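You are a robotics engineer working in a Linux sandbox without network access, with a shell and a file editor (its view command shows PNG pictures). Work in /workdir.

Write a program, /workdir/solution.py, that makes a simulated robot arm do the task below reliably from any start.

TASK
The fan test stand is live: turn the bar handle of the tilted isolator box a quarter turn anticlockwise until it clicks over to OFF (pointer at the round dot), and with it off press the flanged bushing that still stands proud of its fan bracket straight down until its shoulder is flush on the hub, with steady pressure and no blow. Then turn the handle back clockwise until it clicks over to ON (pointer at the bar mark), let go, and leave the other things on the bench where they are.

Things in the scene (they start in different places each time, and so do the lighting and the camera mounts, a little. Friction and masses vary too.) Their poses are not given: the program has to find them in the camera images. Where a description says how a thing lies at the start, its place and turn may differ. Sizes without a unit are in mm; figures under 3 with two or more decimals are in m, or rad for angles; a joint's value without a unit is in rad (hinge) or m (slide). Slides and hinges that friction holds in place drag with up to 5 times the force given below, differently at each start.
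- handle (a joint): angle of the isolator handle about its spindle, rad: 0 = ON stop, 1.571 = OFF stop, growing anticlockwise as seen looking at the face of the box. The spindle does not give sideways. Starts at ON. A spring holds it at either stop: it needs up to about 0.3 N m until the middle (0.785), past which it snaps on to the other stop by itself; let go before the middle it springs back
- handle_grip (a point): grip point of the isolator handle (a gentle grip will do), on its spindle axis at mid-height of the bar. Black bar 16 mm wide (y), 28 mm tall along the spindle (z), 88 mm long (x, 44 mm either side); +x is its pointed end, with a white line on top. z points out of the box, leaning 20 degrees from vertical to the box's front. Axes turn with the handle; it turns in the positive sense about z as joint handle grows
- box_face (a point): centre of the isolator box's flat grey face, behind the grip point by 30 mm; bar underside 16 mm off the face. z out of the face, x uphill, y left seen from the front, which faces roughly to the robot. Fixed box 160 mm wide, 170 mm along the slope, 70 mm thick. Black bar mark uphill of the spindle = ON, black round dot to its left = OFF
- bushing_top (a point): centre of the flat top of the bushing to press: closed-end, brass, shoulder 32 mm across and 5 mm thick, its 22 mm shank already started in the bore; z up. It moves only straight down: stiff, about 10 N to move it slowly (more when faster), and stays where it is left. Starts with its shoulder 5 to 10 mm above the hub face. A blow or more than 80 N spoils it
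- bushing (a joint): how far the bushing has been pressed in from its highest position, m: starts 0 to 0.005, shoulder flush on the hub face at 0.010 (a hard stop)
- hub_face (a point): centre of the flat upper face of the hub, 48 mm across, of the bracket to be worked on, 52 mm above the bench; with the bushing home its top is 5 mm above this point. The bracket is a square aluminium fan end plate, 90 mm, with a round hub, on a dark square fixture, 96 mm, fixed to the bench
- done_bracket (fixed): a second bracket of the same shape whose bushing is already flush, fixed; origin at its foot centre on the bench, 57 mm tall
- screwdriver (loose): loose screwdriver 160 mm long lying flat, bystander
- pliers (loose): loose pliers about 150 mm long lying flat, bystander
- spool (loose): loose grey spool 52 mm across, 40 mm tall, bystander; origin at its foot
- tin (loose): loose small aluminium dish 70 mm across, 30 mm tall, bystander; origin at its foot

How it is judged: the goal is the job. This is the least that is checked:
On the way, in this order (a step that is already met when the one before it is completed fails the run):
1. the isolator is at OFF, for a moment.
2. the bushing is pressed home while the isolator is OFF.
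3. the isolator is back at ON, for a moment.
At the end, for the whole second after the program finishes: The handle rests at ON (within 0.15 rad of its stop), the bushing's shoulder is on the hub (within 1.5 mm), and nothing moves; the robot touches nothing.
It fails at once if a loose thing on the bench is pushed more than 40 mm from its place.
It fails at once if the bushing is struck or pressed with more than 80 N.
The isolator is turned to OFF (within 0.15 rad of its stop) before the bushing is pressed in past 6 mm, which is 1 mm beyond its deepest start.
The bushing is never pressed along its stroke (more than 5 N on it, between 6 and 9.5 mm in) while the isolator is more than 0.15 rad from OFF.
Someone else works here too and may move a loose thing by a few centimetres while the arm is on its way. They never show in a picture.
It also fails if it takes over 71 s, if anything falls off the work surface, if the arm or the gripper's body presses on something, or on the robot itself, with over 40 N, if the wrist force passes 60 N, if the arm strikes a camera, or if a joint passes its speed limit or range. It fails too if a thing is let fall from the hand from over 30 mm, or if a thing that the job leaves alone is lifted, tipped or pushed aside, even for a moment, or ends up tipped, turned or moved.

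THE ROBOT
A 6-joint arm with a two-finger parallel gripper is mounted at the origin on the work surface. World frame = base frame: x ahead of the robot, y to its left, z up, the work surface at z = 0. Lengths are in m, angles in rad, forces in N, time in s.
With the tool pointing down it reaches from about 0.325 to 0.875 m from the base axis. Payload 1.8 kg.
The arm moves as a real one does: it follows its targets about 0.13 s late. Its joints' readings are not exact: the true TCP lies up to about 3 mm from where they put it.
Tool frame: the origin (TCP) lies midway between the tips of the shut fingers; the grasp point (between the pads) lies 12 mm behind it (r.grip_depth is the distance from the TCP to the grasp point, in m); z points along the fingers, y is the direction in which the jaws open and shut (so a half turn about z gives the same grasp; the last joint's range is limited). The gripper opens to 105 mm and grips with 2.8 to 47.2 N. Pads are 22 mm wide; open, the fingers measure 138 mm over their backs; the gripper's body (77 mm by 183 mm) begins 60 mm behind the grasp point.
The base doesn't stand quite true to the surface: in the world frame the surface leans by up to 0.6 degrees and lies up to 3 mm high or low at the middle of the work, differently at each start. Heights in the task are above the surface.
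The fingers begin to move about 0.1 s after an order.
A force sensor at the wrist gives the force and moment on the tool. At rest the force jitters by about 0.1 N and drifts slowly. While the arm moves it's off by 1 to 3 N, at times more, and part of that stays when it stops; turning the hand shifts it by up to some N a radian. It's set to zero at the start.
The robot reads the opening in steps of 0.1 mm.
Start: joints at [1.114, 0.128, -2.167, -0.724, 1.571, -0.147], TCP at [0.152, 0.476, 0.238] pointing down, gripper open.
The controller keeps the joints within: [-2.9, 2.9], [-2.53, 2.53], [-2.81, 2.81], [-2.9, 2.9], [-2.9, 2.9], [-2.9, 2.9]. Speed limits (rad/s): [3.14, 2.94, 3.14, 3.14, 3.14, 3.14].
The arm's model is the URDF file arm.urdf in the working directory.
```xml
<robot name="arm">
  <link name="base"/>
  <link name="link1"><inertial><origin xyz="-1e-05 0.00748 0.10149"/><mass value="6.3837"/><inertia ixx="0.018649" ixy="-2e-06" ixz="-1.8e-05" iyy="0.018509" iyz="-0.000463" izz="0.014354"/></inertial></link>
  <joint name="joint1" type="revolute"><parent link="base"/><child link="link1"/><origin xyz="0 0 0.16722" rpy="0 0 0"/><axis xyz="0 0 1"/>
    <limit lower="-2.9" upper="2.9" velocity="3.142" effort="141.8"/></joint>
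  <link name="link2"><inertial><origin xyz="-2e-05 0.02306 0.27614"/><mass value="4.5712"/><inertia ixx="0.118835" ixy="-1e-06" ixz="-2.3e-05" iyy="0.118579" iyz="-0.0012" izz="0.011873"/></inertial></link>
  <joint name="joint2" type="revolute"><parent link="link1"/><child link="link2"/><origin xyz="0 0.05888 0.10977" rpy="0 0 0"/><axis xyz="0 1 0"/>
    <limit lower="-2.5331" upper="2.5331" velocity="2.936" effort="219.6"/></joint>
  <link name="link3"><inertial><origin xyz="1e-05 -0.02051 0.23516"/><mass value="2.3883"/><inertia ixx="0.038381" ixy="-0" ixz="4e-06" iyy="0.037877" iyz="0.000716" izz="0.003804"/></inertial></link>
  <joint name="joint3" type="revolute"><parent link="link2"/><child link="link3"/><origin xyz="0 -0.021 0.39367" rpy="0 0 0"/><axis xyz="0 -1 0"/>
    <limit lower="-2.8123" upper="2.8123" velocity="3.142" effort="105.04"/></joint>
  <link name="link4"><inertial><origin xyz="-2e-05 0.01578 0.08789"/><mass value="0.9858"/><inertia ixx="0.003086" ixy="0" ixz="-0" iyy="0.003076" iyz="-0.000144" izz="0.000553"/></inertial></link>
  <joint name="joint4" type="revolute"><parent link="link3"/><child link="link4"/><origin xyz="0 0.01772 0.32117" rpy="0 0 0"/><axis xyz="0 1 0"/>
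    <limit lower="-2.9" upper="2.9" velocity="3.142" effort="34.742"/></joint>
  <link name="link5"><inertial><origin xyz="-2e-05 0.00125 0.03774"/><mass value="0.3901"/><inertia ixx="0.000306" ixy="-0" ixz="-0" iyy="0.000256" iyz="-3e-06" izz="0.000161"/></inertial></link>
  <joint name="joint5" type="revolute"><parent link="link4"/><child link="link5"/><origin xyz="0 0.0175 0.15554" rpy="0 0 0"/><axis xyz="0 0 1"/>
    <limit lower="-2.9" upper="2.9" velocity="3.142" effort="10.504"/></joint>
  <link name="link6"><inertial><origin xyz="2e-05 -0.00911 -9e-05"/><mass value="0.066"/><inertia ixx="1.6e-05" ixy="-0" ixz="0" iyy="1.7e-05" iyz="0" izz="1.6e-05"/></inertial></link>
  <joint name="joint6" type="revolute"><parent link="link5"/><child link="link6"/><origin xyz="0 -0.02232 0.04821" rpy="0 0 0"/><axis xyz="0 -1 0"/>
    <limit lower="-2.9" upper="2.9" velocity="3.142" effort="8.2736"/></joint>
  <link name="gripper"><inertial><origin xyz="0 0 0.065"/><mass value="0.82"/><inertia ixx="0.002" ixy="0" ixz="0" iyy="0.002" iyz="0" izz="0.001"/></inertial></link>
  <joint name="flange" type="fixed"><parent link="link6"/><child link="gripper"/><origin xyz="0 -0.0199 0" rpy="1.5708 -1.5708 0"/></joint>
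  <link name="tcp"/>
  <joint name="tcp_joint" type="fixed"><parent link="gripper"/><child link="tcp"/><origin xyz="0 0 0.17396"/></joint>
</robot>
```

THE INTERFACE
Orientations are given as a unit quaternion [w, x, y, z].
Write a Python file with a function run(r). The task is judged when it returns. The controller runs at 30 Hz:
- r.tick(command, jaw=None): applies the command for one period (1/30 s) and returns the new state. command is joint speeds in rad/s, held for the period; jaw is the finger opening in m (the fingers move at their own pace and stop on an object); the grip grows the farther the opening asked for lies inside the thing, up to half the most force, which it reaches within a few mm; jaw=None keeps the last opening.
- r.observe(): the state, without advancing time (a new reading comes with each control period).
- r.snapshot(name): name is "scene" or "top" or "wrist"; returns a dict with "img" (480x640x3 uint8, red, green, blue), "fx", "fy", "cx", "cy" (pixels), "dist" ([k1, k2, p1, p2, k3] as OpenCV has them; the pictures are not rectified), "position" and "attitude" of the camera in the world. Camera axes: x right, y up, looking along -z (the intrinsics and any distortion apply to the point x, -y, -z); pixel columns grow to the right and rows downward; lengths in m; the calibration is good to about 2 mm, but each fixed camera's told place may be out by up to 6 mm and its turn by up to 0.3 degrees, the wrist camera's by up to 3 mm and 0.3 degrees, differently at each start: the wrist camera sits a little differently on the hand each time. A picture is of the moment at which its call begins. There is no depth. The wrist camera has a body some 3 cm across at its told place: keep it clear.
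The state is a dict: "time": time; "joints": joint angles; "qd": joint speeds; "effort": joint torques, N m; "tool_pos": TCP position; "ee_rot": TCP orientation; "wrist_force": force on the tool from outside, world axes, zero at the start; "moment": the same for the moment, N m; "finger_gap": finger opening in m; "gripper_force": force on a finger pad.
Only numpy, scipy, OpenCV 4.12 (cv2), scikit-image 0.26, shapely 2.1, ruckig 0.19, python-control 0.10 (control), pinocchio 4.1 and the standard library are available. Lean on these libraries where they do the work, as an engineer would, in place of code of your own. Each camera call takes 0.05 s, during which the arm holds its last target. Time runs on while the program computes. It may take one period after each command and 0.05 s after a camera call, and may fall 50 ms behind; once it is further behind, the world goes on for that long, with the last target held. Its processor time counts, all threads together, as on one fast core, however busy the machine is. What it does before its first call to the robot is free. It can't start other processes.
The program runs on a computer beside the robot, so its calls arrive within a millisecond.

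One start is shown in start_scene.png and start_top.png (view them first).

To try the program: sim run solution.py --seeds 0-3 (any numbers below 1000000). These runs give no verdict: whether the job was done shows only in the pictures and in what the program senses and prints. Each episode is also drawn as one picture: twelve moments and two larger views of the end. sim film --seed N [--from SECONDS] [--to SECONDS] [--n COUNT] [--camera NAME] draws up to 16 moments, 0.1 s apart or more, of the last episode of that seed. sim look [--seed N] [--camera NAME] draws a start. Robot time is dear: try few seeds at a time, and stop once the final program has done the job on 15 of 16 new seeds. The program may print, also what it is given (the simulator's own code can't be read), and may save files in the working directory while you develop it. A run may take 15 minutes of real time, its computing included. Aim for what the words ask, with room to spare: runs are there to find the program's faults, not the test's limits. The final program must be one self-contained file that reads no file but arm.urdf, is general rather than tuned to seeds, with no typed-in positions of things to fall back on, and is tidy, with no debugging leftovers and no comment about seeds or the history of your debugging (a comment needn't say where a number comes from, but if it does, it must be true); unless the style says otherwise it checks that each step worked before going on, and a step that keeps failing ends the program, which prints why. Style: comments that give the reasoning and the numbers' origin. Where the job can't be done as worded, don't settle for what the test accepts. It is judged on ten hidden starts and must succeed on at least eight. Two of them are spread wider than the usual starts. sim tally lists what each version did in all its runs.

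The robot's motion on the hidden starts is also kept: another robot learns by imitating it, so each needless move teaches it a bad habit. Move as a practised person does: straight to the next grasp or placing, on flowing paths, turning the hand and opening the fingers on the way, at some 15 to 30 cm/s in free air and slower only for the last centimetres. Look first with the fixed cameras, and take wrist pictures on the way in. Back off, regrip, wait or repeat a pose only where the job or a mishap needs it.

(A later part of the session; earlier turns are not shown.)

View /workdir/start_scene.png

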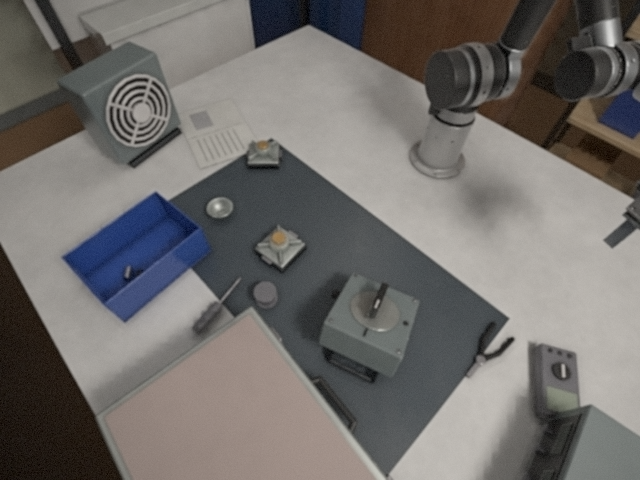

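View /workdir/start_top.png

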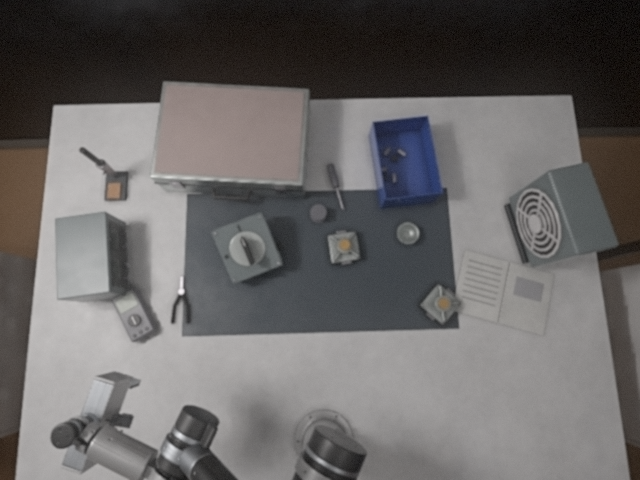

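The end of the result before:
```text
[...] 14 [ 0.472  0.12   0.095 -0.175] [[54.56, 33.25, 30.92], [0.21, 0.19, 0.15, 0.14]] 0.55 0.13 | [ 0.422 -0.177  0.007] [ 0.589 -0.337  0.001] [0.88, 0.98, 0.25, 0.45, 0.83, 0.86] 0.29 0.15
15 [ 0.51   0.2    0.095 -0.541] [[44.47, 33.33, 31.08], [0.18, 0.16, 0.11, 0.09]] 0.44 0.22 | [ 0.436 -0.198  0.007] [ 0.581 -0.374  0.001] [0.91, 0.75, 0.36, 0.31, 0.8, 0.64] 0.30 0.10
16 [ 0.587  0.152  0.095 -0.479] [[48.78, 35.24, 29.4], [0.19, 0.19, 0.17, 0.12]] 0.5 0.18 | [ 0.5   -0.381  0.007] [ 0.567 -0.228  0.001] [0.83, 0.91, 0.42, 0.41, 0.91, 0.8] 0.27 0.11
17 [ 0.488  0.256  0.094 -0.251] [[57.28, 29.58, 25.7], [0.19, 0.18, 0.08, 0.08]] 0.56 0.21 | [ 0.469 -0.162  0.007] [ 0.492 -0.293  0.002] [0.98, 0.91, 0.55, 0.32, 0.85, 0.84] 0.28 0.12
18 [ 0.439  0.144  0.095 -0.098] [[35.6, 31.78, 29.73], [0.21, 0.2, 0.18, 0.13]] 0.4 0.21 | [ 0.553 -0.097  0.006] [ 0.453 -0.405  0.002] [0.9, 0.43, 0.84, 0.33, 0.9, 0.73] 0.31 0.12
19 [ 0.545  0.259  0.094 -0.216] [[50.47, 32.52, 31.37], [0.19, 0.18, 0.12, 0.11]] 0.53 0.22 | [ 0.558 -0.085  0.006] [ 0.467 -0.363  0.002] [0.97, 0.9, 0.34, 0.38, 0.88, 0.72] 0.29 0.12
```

```bash
cd /workdir; cat > dev/wrap_tail.py <<'E'

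_run=run
def run(r):
    import pickle
    np.set_printoptions(precision=4,suppress=True,linewidth=200)
    L=[];S=[]
    class W:
        grip_depth=r.grip_depth
        def observe(s): return r.observe()
        def snapshot(s,n):
            o=r.observe(); d=r.snapshot(n); S.append((n,d,o)); return d
        def tick(s,c,jaw=None):
            o=r.tick(c,jaw); L.append((o,np.array(c),jaw)); return o
    try: _run(W())
    finally:
        k=int(abs(S[0][1]['position'][0])*1e7)%100000
        pickle.dump((L,S),open('/workdir/dev/data/run_%d.pkl'%k,'wb')); print('log',k)
E
cat > dev/go.sh <<'E'
cd /workdir; cat solution.py dev/wrap_tail.py > dev/w.py; sim run dev/w.py --seeds $1
E
cat > dev/pl.py <<'E'
import pickle,sys,numpy as np,cv2,pinocchio as pin
from scipy.spatial.transform import Rotation as Ro
m=pin.buildModelFromUrdf('/workdir/arm.urdf');d=m.createData();f=m.getFrameId('tcp')
def load(k):
    L,S=pickle.load(open(f'/workdir/dev/data/run_{k}.pkl','rb'))
    g=lambda n:np.array([o[0][n] for o in L]);D={n:g(n) for n in L[0][0]}
    q=S[0][2]['joints']+np.cumsum([o[1] for o in L],0)/30;P=[]
    for a in q: pin.framesForwardKinematics(m,d,a);P.append(d.oMf[f].translation.copy())
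    D['cmd']=np.array(P);D['R']=Ro.from_quat(np.roll(D['ee_rot'],-1,1)).as_matrix();D['S']=S;return D
def panel(t,Y,name,W=1800,H=230):
    im=np.full((H,W,3),255,'u1');Y=np.array(Y).reshape(len(t),-1);lo,hi=Y.min(),Y.max()+1e-9
    X=lambda t_:(60+(t_-t[0])/(t[-1]-t[0])*(W-70));Z=lambda y:H-15-(y-lo)/(hi-lo)*(H-30)
    for s in range(int(t[0])+1,int(t[-1])+1): cv2.line(im,(int(X(s)),0),(int(X(s)),H),(225,)*3);cv2.putText(im,str(s),(int(X(s)),H-2),0,.4,0)
    for y in np.linspace(lo,hi,5): cv2.line(im,(60,int(Z(y))),(W,int(Z(y))),(225,)*3);cv2.putText(im,'%.3g'%y,(0,int(Z(y))),0,.45,0)
    for j in range(Y.shape[1]): cv2.polylines(im,[np.c_[X(t),Z(Y[:,j])].astype('i4')],0,[(0,0,220),(0,150,0),(220,0,0)][j%3],1,cv2.LINE_AA)
    cv2.putText(im,name,(70,14),0,.5,0);return im
if __name__=='__main__':
    D=load(sys.argv[1]);t=D['time'];R=D['R']
    cv2.imwrite('/workdir/dev/a.png',np.vstack([panel(t,np.einsum('nij,ni->nj',R,D['wrist_force']),'force tool xyz (rgb)'),panel(t,np.einsum('nij,ni->nj',R,D['moment'])[:,2],'Mz'),
     panel(t,np.c_[D['finger_gap']*1e3,D['gripper_force']],'gap, grip'),panel(t,np.linalg.norm(np.gradient(D['tool_pos'],t,axis=0),axis=1),'speed'),panel(t,D['tool_pos'][:,2],'z')]))
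E
sh dev/go.sh 5; python dev/pl.py 88365
```

View /workdir/dev/a.png

```text
seed 5: stopped at 12.67 s: the force at the wrist passed 60 N (12.67 s, 0.07 s of it while the program computed)
  peaks (forces smoothed over 0.04 s; joint_speed as a share of its limit): {'wrist_N': 60.03, 'joint_speed': 0.4}
  printed:
    [0.5182 0.1788 0.0948 0.0975] [array([ 0.5349, -0.1598,  0.0522,  0.9586,  0.0065]), array([ 0.4454, -0.348 ,  0.0522,  1.1457,  0.0009])] [-0.0024  0.     -0.0009]
    [0.5155 0.1798 0.0926 0.0803]
    gap 0.016002 23.57639640569687
    angle 1.5649726804659054
    bracket [ 0.5349 -0.1598  0.0522  0.9586  0.0065] [ 0.5361 -0.1589  0.0447  0.9946  0.0065]
    log 88365
seed 5 drawn, picture: /workdir/pics/film_23_5.png
1 run
```

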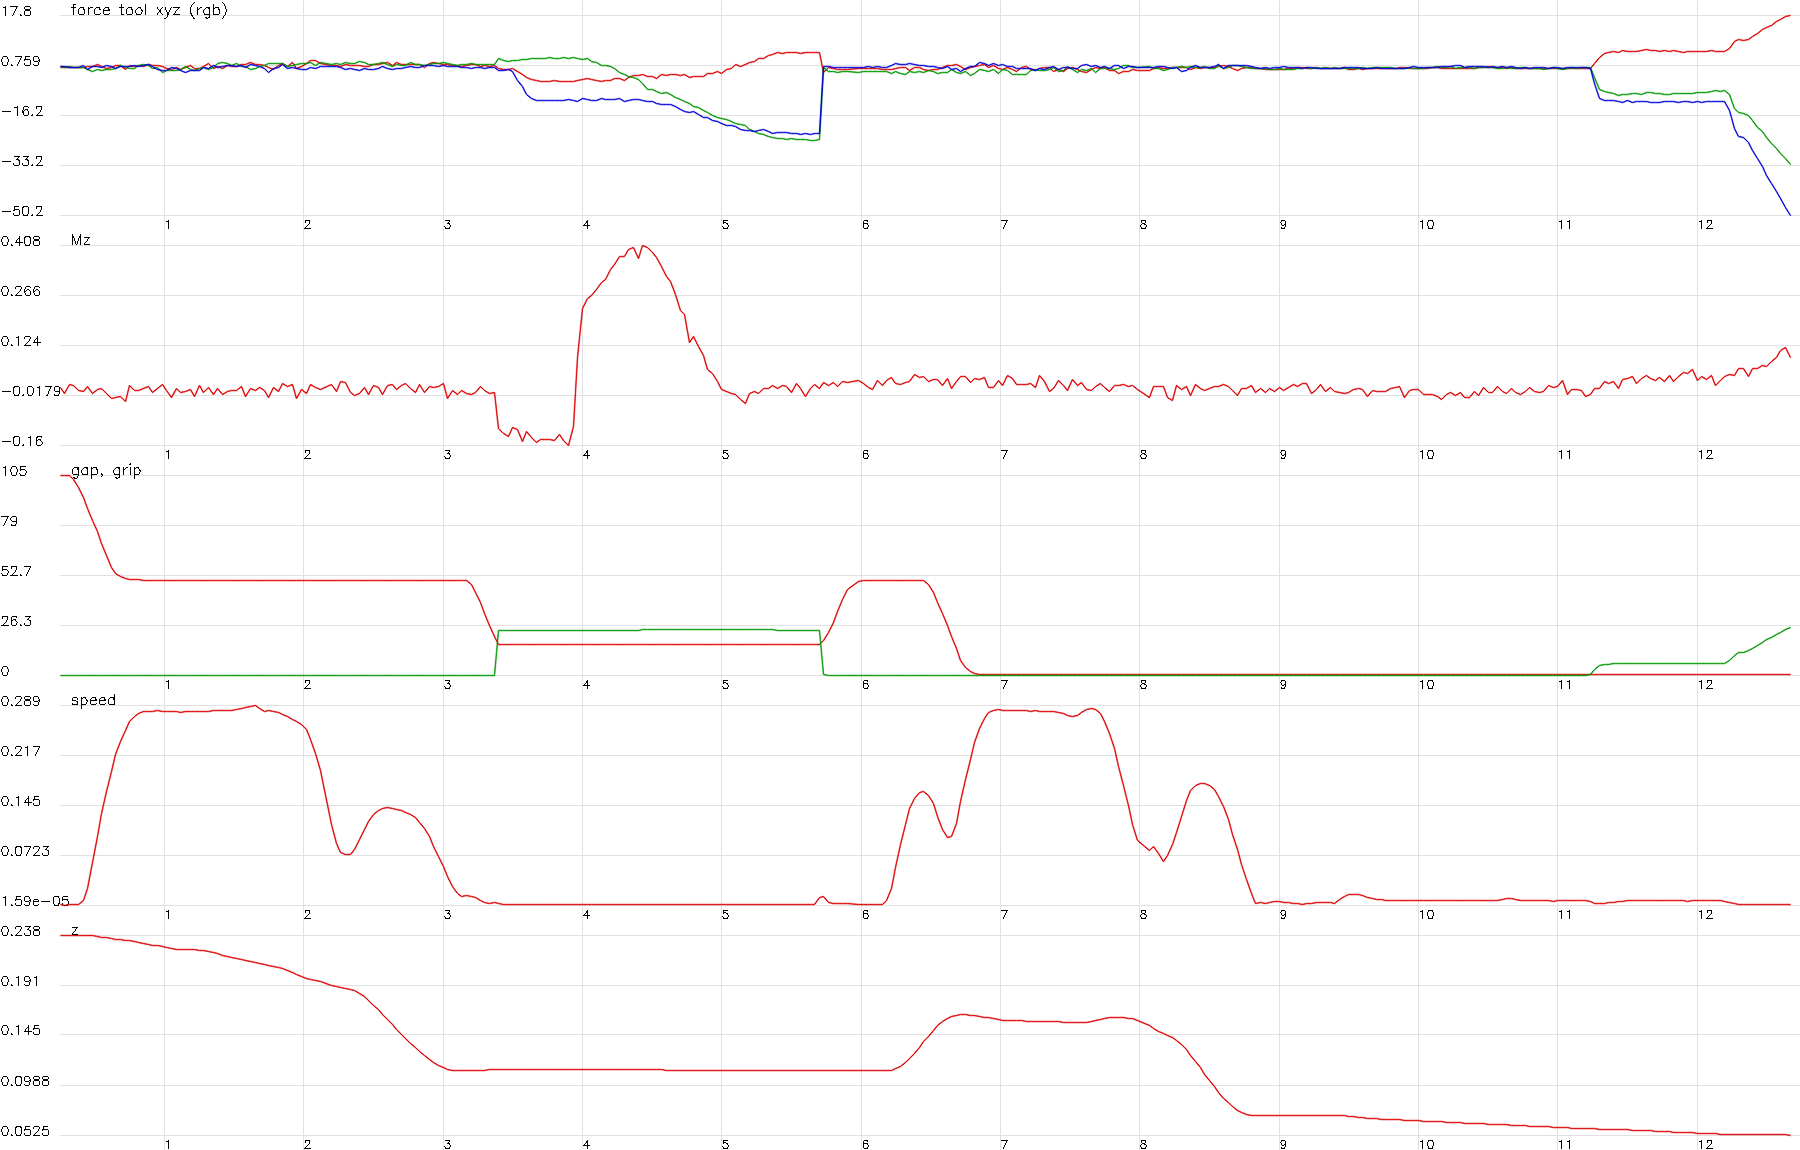

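```bash
cd /workdir/dev; cat > p2.py <<'E'
from pl import *
np.set_printoptions(precision=2,suppress=True,linewidth=200)
D=load(sys.argv[1]);t=D['time']
for a in sys.argv[2:]:
  lo,hi,st=map(float,a.split(':'));I=np.where((t>=lo)&(t<=hi))[0][::int(st)];p0=D['cmd'][I[0]]*[1,1,0]
  for i in I: print('%.2f'%t[i],'cmd',(D['cmd'][i]-p0)*1e3,'pos',(D['tool_pos'][i]-p0)*1e3,'F',D['wrist_force'][i],'M',D['moment'][i],'%.1f %.1f'%(D['finger_gap'][i]*1e3,D['gripper_force'][i]))
E
python p2.py 88365 2.9:6.1:3 8.6:11.1:6 11.1:12.7:1
```

```text
2.90 cmd [  0.     0.   113.02] pos [ -4.51   0.4  122.42] F [ 1.38 -0.93 -0.07] M [-0.08  0.16 -0.03] 50.0 0.0
3.00 cmd [  0.72   0.07 111.04] pos [ -2.14   0.71 115.05] F [ 1.29 -1.58 -0.08] M [-0.07  0.16 -0.04] 50.0 0.0
3.10 cmd [  0.77   0.08 110.89] pos [ -0.41   1.01 112.15] F [ 0.63 -0.47  0.02] M [-0.07  0.19 -0.  ] 50.0 0.0
3.20 cmd [  0.77   0.08 110.89] pos [  0.78   0.63 112.35] F [ 0.82 -1.32  0.66] M [-0.09  0.18 -0.01] 47.9 0.0
3.30 cmd [  0.77   0.08 110.89] pos [  1.38   0.21 112.71] F [ 0.44 -0.98  0.67] M [-0.08  0.18 -0.02] 32.4 0.0
3.40 cmd [  0.77   0.08 110.89] pos [  1.59   0.05 112.84] F [-0.42 -3.11  0.77] M [-0.08  0.34  0.1 ] 16.0 23.6
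3.50 cmd [  0.77   0.08 110.89] pos [  1.58   0.06 112.81] F [-0.85 -2.42  1.27] M [-0.07  0.38  0.11] 16.0 23.6
3.60 cmd [  0.77   0.08 110.89] pos [  1.64   0.06 112.78] F [-6.35 -3.27  7.39] M [-0.23  0.92  0.07] 16.0 23.6
3.70 cmd [  0.77   0.08 110.89] pos [  1.66   0.07 112.76] F [-8.06 -3.66  8.98] M [-0.33  1.17  0.07] 16.0 23.6
3.80 cmd [  0.77   0.08 110.89] pos [  1.67   0.08 112.77] F [-8.04 -3.75  9.04] M [-0.34  1.18  0.07] 16.0 23.6
3.90 cmd [  0.77   0.08 110.89] pos [  1.67   0.07 112.77] F [-8.21 -3.81  8.71] M [-0.33  1.17  0.08] 16.0 23.6
4.00 cmd [  0.77   0.08 110.89] pos [  1.67   0.08 112.77] F [-7.37 -3.31  8.62] M [-0.12  1.04 -0.26] 16.0 23.6
4.10 cmd [  0.77   0.08 110.89] pos [  1.67   0.09 112.78] F [-7.73 -2.51  8.98] M [ 0.05  1.02 -0.25] 16.0 23.6
4.20 cmd [  0.77   0.08 110.89] pos [  1.67   0.13 112.79] F [-7.89 -1.37  8.68] M [ 0.27  1.02 -0.23] 16.0 23.6
4.30 cmd [  0.77   0.08 110.89] pos [  1.66   0.2  112.78] F [-8.77  0.57  9.09] M [ 0.63  1.11 -0.14] 16.0 23.7
4.40 cmd [  0.77   0.08 110.89] pos [  1.63   0.26 112.77] F [-7.92  2.45  9.01] M [ 0.95  1.23 -0.01] 16.0 23.7
4.50 cmd [  0.77   0.08 110.89] pos [  1.6    0.33 112.76] F [-10.32   4.51   8.75] M [1.3  1.47 0.11] 16.0 23.7
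4.60 cmd [  0.77   0.08 110.89] pos [  1.56   0.41 112.74] F [-11.6    4.66   9.34] M [1.35 1.8  0.21] 16.0 23.7
4.70 cmd [  0.77   0.08 110.89] pos [  1.51   0.49 112.74] F [-14.11   5.24  10.2 ] M [1.51 2.16 0.39] 16.0 23.8
4.80 cmd [  0.77   0.08 110.89] pos [  1.46   0.54 112.7 ] F [-16.99   5.33   9.92] M [1.49 2.57 0.47] 16.0 23.8
4.90 cmd [  0.77   0.08 110.89] pos [  1.42   0.61 112.67] F [-19.22   5.5   11.29] M [1.39 3.01 0.55] 16.0 23.8
5.00 cmd [  0.77   0.08 110.89] pos [  1.35   0.66 112.64] F [-22.44   4.39  12.26] M [1.28 3.47 0.59] 16.0 23.9
5.10 cmd [  0.77   0.08 110.89] pos [  1.3    0.67 112.6 ] F [-24.11   5.63  12.74] M [1.26 3.89 0.61] 16.1 23.8
5.20 cmd [  0.77   0.08 110.89] pos [  1.25   0.68 112.57] F [-26.9    4.39  13.32] M [1.24 4.35 0.61] 16.1 23.8
5.30 cmd [  0.77   0.08 110.89] pos [  1.21   0.68 112.52] F [-28.57   3.86  12.21] M [1.18 4.67 0.59] 16.0 23.7
5.40 cmd [  0.77   0.08 110.89] pos [  1.18   0.67 112.51] F [-30.5    4.49  12.46] M [1.15 4.91 0.58] 16.0 23.7
5.50 cmd [  0.77   0.08 110.89] pos [  1.17   0.67 112.49] F [-30.83   3.67  12.87] M [1.05 4.98 0.56] 16.0 23.7
5.60 cmd [  0.77   0.08 110.89] pos [  1.17   0.67 112.49] F [-30.87   3.4   12.75] M [1.05 5.   0.57] 16.0 23.7
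5.70 cmd [  0.77   0.08 110.89] pos [  1.17   0.67 112.49] F [-31.03   3.28  12.72] M [1.05 5.02 0.55] 16.0 23.7
5.80 cmd [  0.77   0.08 110.89] pos [  1.86   0.18 112.61] F [-1.41 -0.43 -0.31] M [-0.02  0.34 -0.02] 27.8 0.0
5.90 cmd [  0.77   0.08 110.89] pos [  1.84   0.16 112.38] F [-1.33 -0.89 -0.56] M [-0.05  0.33 -0.03] 44.9 0.0
6.05 cmd [  0.43   0.05 111.83] pos [  1.81   0.16 112.3 ] F [-1.15 -0.54 -0.71] M [-0.04  0.32 -0.01] 49.8 0.0
8.60 cmd [ 0.    0.   72.63] pos [ 3.15 -2.17 86.76] F [-0.35  0.56  0.3 ] M [-0.04  0.05 -0.01] 0.5 0.0
8.80 cmd [ 0.05  0.03 69.7 ] pos [ 1.61 -1.48 70.82] F [-0.33 -0.25 -0.31] M [-0.03  0.04 -0.01] 0.5 0.0
9.00 cmd [ 0.05  0.03 69.7 ] pos [ 1.22 -1.3  70.7 ] F [-0.42 -0.7  -0.05] M [-0.02  0.04 -0.  ] 0.5 0.0
9.20 cmd [ 0.05  0.03 68.9 ] pos [ 0.83 -1.13 70.55] F [-0.21 -0.44  0.14] M [-0.01  0.04 -0.01] 0.5 0.0
9.40 cmd [ 0.05  0.03 67.7 ] pos [ 1.27 -1.3  71.04] F [-0.2  -0.44  0.41] M [-0.01  0.02  0.01] 0.5 0.0
9.60 cmd [ 0.05  0.03 66.5 ] pos [ 0.78 -1.09 68.64] F [-0.19 -0.85  0.51] M [-0.05  0.04  0.  ] 0.5 0.0
9.80 cmd [ 0.05  0.03 65.3 ] pos [ 0.58 -1.02 66.88] F [-0.13 -0.45  0.28] M [-0.01  0.01 -0.  ] 0.5 0.0
10.00 cmd [ 0.05  0.03 64.1 ] pos [ 0.59 -1.02 65.68] F [-0.31 -0.36  0.09] M [-0.03  0.    0.  ] 0.5 0.0
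10.20 cmd [ 0.05  0.03 62.9 ] pos [ 0.57 -1.   64.44] F [-0.11 -0.44 -0.29] M [-0.02 -0.    0.02] 0.5 0.0
10.40 cmd [ 0.05  0.03 61.7 ] pos [ 0.56 -1.01 63.22] F [-0.23 -0.49 -0.14] M [-0.03  0.02  0.01] 0.5 0.0
10.60 cmd [ 0.05  0.03 60.5 ] pos [ 0.6  -0.87 62.03] F [-0.37 -0.27 -0.15] M [-0.01  0.03  0.01] 0.5 0.0
10.80 cmd [ 0.05  0.03 59.3 ] pos [ 0.86 -0.01 60.82] F [-0.28 -0.49  0.28] M [-0.02  0.04 -0.  ] 0.5 0.0
11.00 cmd [ 0.05  0.03 58.1 ] pos [ 0.87 -0.01 59.63] F [-0.3  -0.46  0.14] M [-0.04  0.01 -0.01] 0.5 0.0
11.10 cmd [ 0.   0.  57.5] pos [ 0.8  -0.04 59.01] F [-0.17 -0.29  0.06] M [-0.04  0.03  0.  ] 0.5 0.0
11.13 cmd [ 0.  -0.  57.3] pos [ 0.8  -0.04 58.81] F [-0.24 -0.4   0.21] M [-0.02  0.02  0.  ] 0.5 0.0
11.17 cmd [ 0.  -0.  57.1] pos [ 0.8  -0.04 58.62] F [-0.22 -0.3   0.09] M [-0.02  0.02  0.01] 0.5 0.0
11.20 cmd [ 0.  -0.  56.9] pos [ 0.8  -0.05 58.41] F [-0.1  -0.39 -0.02] M [-0.    0.    0.02] 0.5 0.0
11.23 cmd [ 0.  -0.  56.7] pos [ 0.8  -0.02 58.21] F [-0.13 -0.56  0.42] M [-0.02  0.01  0.02] 0.5 0.3
11.27 cmd [ 0.  -0.  56.5] pos [ 0.86 -0.06 58.12] F [-3.57  0.96  5.39] M [ 0.28  0.74 -0.  ] 0.5 2.7
11.30 cmd [ 0.  -0.  56.3] pos [ 0.9  -0.07 58.06] F [-7.84  2.85 10.6 ] M [0.62 1.58 0.  ] 0.5 5.2
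11.33 cmd [ 0.  -0.  56.1] pos [ 0.9  -0.11 57.99] F [-8.52  3.96 11.44] M [ 0.93  1.79 -0.02] 0.5 5.8
11.37 cmd [ 0.  -0.  55.9] pos [ 0.91 -0.1  57.9 ] F [-9.07  4.24 11.29] M [ 0.96  1.86 -0.01] 0.5 5.8
11.40 cmd [ 0.  -0.  55.7] pos [ 0.92 -0.11 57.79] F [-9.21  4.69 11.21] M [ 0.98  1.92 -0.02] 0.5 5.8
11.43 cmd [ 0.  -0.  55.5] pos [ 0.92 -0.1  57.65] F [-9.86  4.26 11.73] M [ 1.01  1.96 -0.  ] 0.5 5.8
11.47 cmd [ 0.  -0.  55.3] pos [ 0.92 -0.11 57.46] F [-9.58  4.86 11.86] M [ 1.    1.95 -0.03] 0.5 5.9
11.50 cmd [ 0.  -0.  55.1] pos [ 0.92 -0.1  57.27] F [-9.79  4.55 11.41] M [ 1.01  1.98 -0.03] 0.5 5.9
11.53 cmd [ 0.  -0.  54.9] pos [ 0.92 -0.1  57.08] F [-9.43  4.58 11.81] M [ 1.01  1.96 -0.03] 0.5 5.9
11.57 cmd [ 0.  -0.  54.7] pos [ 0.91 -0.1  56.87] F [-9.31  4.72 11.51] M [ 1.01  1.91 -0.02] 0.5 5.9
11.60 cmd [ 0.  -0.  54.5] pos [ 0.91 -0.1  56.65] F [-9.66  5.01 11.72] M [ 1.03  1.92 -0.03] 0.5 5.9
11.63 cmd [ 0.  -0.  54.3] pos [ 0.92 -0.1  56.46] F [-9.13  5.19 11.74] M [ 1.01  1.9  -0.04] 0.5 5.9
11.67 cmd [ 0.  -0.  54.1] pos [ 0.91 -0.1  56.25] F [-9.15  4.9  11.89] M [ 1.    1.91 -0.03] 0.5 5.9
11.70 cmd [ 0.  -0.  53.9] pos [ 0.92 -0.09 56.05] F [-9.27  4.93 11.95] M [ 1.02  1.9  -0.02] 0.5 5.9
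11.73 cmd [ 0.  -0.  53.7] pos [ 0.9  -0.1  55.84] F [-9.23  4.68 11.89] M [ 1.02  1.9  -0.03] 0.5 5.9
11.77 cmd [ 0.  -0.  53.5] pos [ 0.91 -0.09 55.64] F [-9.69  4.91 11.69] M [ 1.02  1.9  -0.02] 0.5 5.9
11.80 cmd [ 0.  -0.  53.3] pos [ 0.9  -0.09 55.44] F [-9.78  4.45 11.71] M [ 1.02  1.9  -0.04] 0.5 5.9
11.83 cmd [ 0.  -0.  53.1] pos [ 0.91 -0.09 55.26] F [-9.55  4.89 11.71] M [ 1.03  1.9  -0.02] 0.5 5.9
11.87 cmd [ 0.  -0.  52.9] pos [ 0.91 -0.08 55.05] F [-9.44  4.57 11.89] M [ 1.03  1.87 -0.03] 0.5 5.9
11.90 cmd [ 0.  -0.  52.7] pos [ 0.91 -0.08 54.85] F [-9.28  4.44 11.63] M [ 1.03  1.9  -0.05] 0.5 5.9
11.93 cmd [ 0.  -0.  52.5] pos [ 0.91 -0.08 54.66] F [-9.29  4.65 11.67] M [ 1.05  1.84 -0.04] 0.5 5.9
11.97 cmd [ 0.  -0.  52.3] pos [ 0.91 -0.08 54.47] F [-9.29  4.74 11.85] M [ 1.04  1.86 -0.05] 0.5 5.9
12.00 cmd [ 0.  -0.  52.1] pos [ 0.91 -0.07 54.26] F [-9.01  4.71 11.68] M [ 1.04  1.83 -0.02] 0.5 5.9
12.03 cmd [ 0.  -0.  51.9] pos [ 0.9  -0.08 54.06] F [-8.96  4.68 11.95] M [ 1.04  1.83 -0.03] 0.5 5.9
12.07 cmd [ 0.  -0.  51.7] pos [ 0.9  -0.07 53.86] F [-8.89  4.74 11.57] M [ 1.04  1.81 -0.03] 0.5 5.9
12.10 cmd [ 0.  -0.  51.5] pos [ 0.9  -0.08 53.66] F [-8.8   4.94 11.75] M [ 1.05  1.81 -0.04] 0.5 5.9
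12.13 cmd [ 0.  -0.  51.3] pos [ 0.9  -0.08 53.46] F [-8.5   4.66 11.68] M [ 1.03  1.8  -0.01] 0.5 5.9
12.17 cmd [ 0.  -0.  51.1] pos [ 0.9  -0.06 53.27] F [-8.66  4.69 11.68] M [ 1.03  1.78 -0.02] 0.5 5.9
12.20 cmd [ 0.  -0.  50.9] pos [ 0.9  -0.08 53.07] F [-8.5   4.78 11.73] M [ 1.06  1.77 -0.03] 0.5 5.9
12.23 cmd [ 0.  -0.  50.7] pos [ 0.91 -0.09 52.89] F [-9.8   5.56 14.65] M [ 1.18  2.03 -0.04] 0.5 7.4
12.27 cmd [ 0.  -0.  50.5] pos [ 0.96 -0.09 52.82] F [-14.7    7.61  20.61] M [ 1.56  3.04 -0.04] 0.5 10.3
12.30 cmd [ 0.  -0.  50.3] pos [ 0.96 -0.09 52.79] F [-16.31   8.16  23.62] M [ 1.66  3.28 -0.06] 0.5 12.0
12.33 cmd [ 0.  -0.  50.1] pos [ 0.96 -0.09 52.79] F [-16.42   7.92  23.96] M [ 1.7   3.33 -0.06] 0.5 11.9
12.37 cmd [ 0.  -0.  49.9] pos [ 0.98 -0.09 52.77] F [-17.15   8.28  25.45] M [ 1.77  3.52 -0.03] 0.5 12.8
12.40 cmd [ 0.  -0.  49.7] pos [ 0.99 -0.09 52.73] F [-19.13   9.1   28.27] M [ 1.93  3.92 -0.06] 0.5 14.2
12.43 cmd [ 0.  -0.  49.5] pos [ 1.01 -0.12 52.71] F [-21.41  10.02  31.01] M [ 2.1   4.34 -0.06] 0.5 15.7
12.47 cmd [ 0.  -0.  49.3] pos [ 1.02 -0.12 52.68] F [-23.06  11.09  33.75] M [ 2.26  4.75 -0.07] 0.5 17.1
12.50 cmd [ 0.  -0.  49.1] pos [ 1.05 -0.12 52.66] F [-25.11  11.62  36.47] M [ 2.42  5.13 -0.06] 0.5 18.5
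12.53 cmd [ 0.  -0.  48.9] pos [ 1.06 -0.13 52.63] F [-27.1   12.33  39.28] M [ 2.59  5.53 -0.08] 0.5 19.8
12.57 cmd [ 0.  -0.  48.7] pos [ 1.07 -0.13 52.6 ] F [-29.11  13.29  41.95] M [ 2.71  5.91 -0.09] 0.5 21.1
12.60 cmd [ 0.  -0.  48.5] pos [ 1.09 -0.15 52.58] F [-30.82  14.04  44.5 ] M [ 2.86  6.28 -0.11] 0.5 22.5
12.63 cmd [ 0.  -0.  48.5] pos [ 1.1  -0.16 52.55] F [-32.81  14.77  47.38] M [ 3.02  6.68 -0.12] 0.5 23.8
12.67 cmd [ 0.  -0.  48.5] pos [ 1.13 -0.16 52.53] F [-34.83  15.21  49.93] M [ 3.16  7.   -0.09] 0.5 25.1
```

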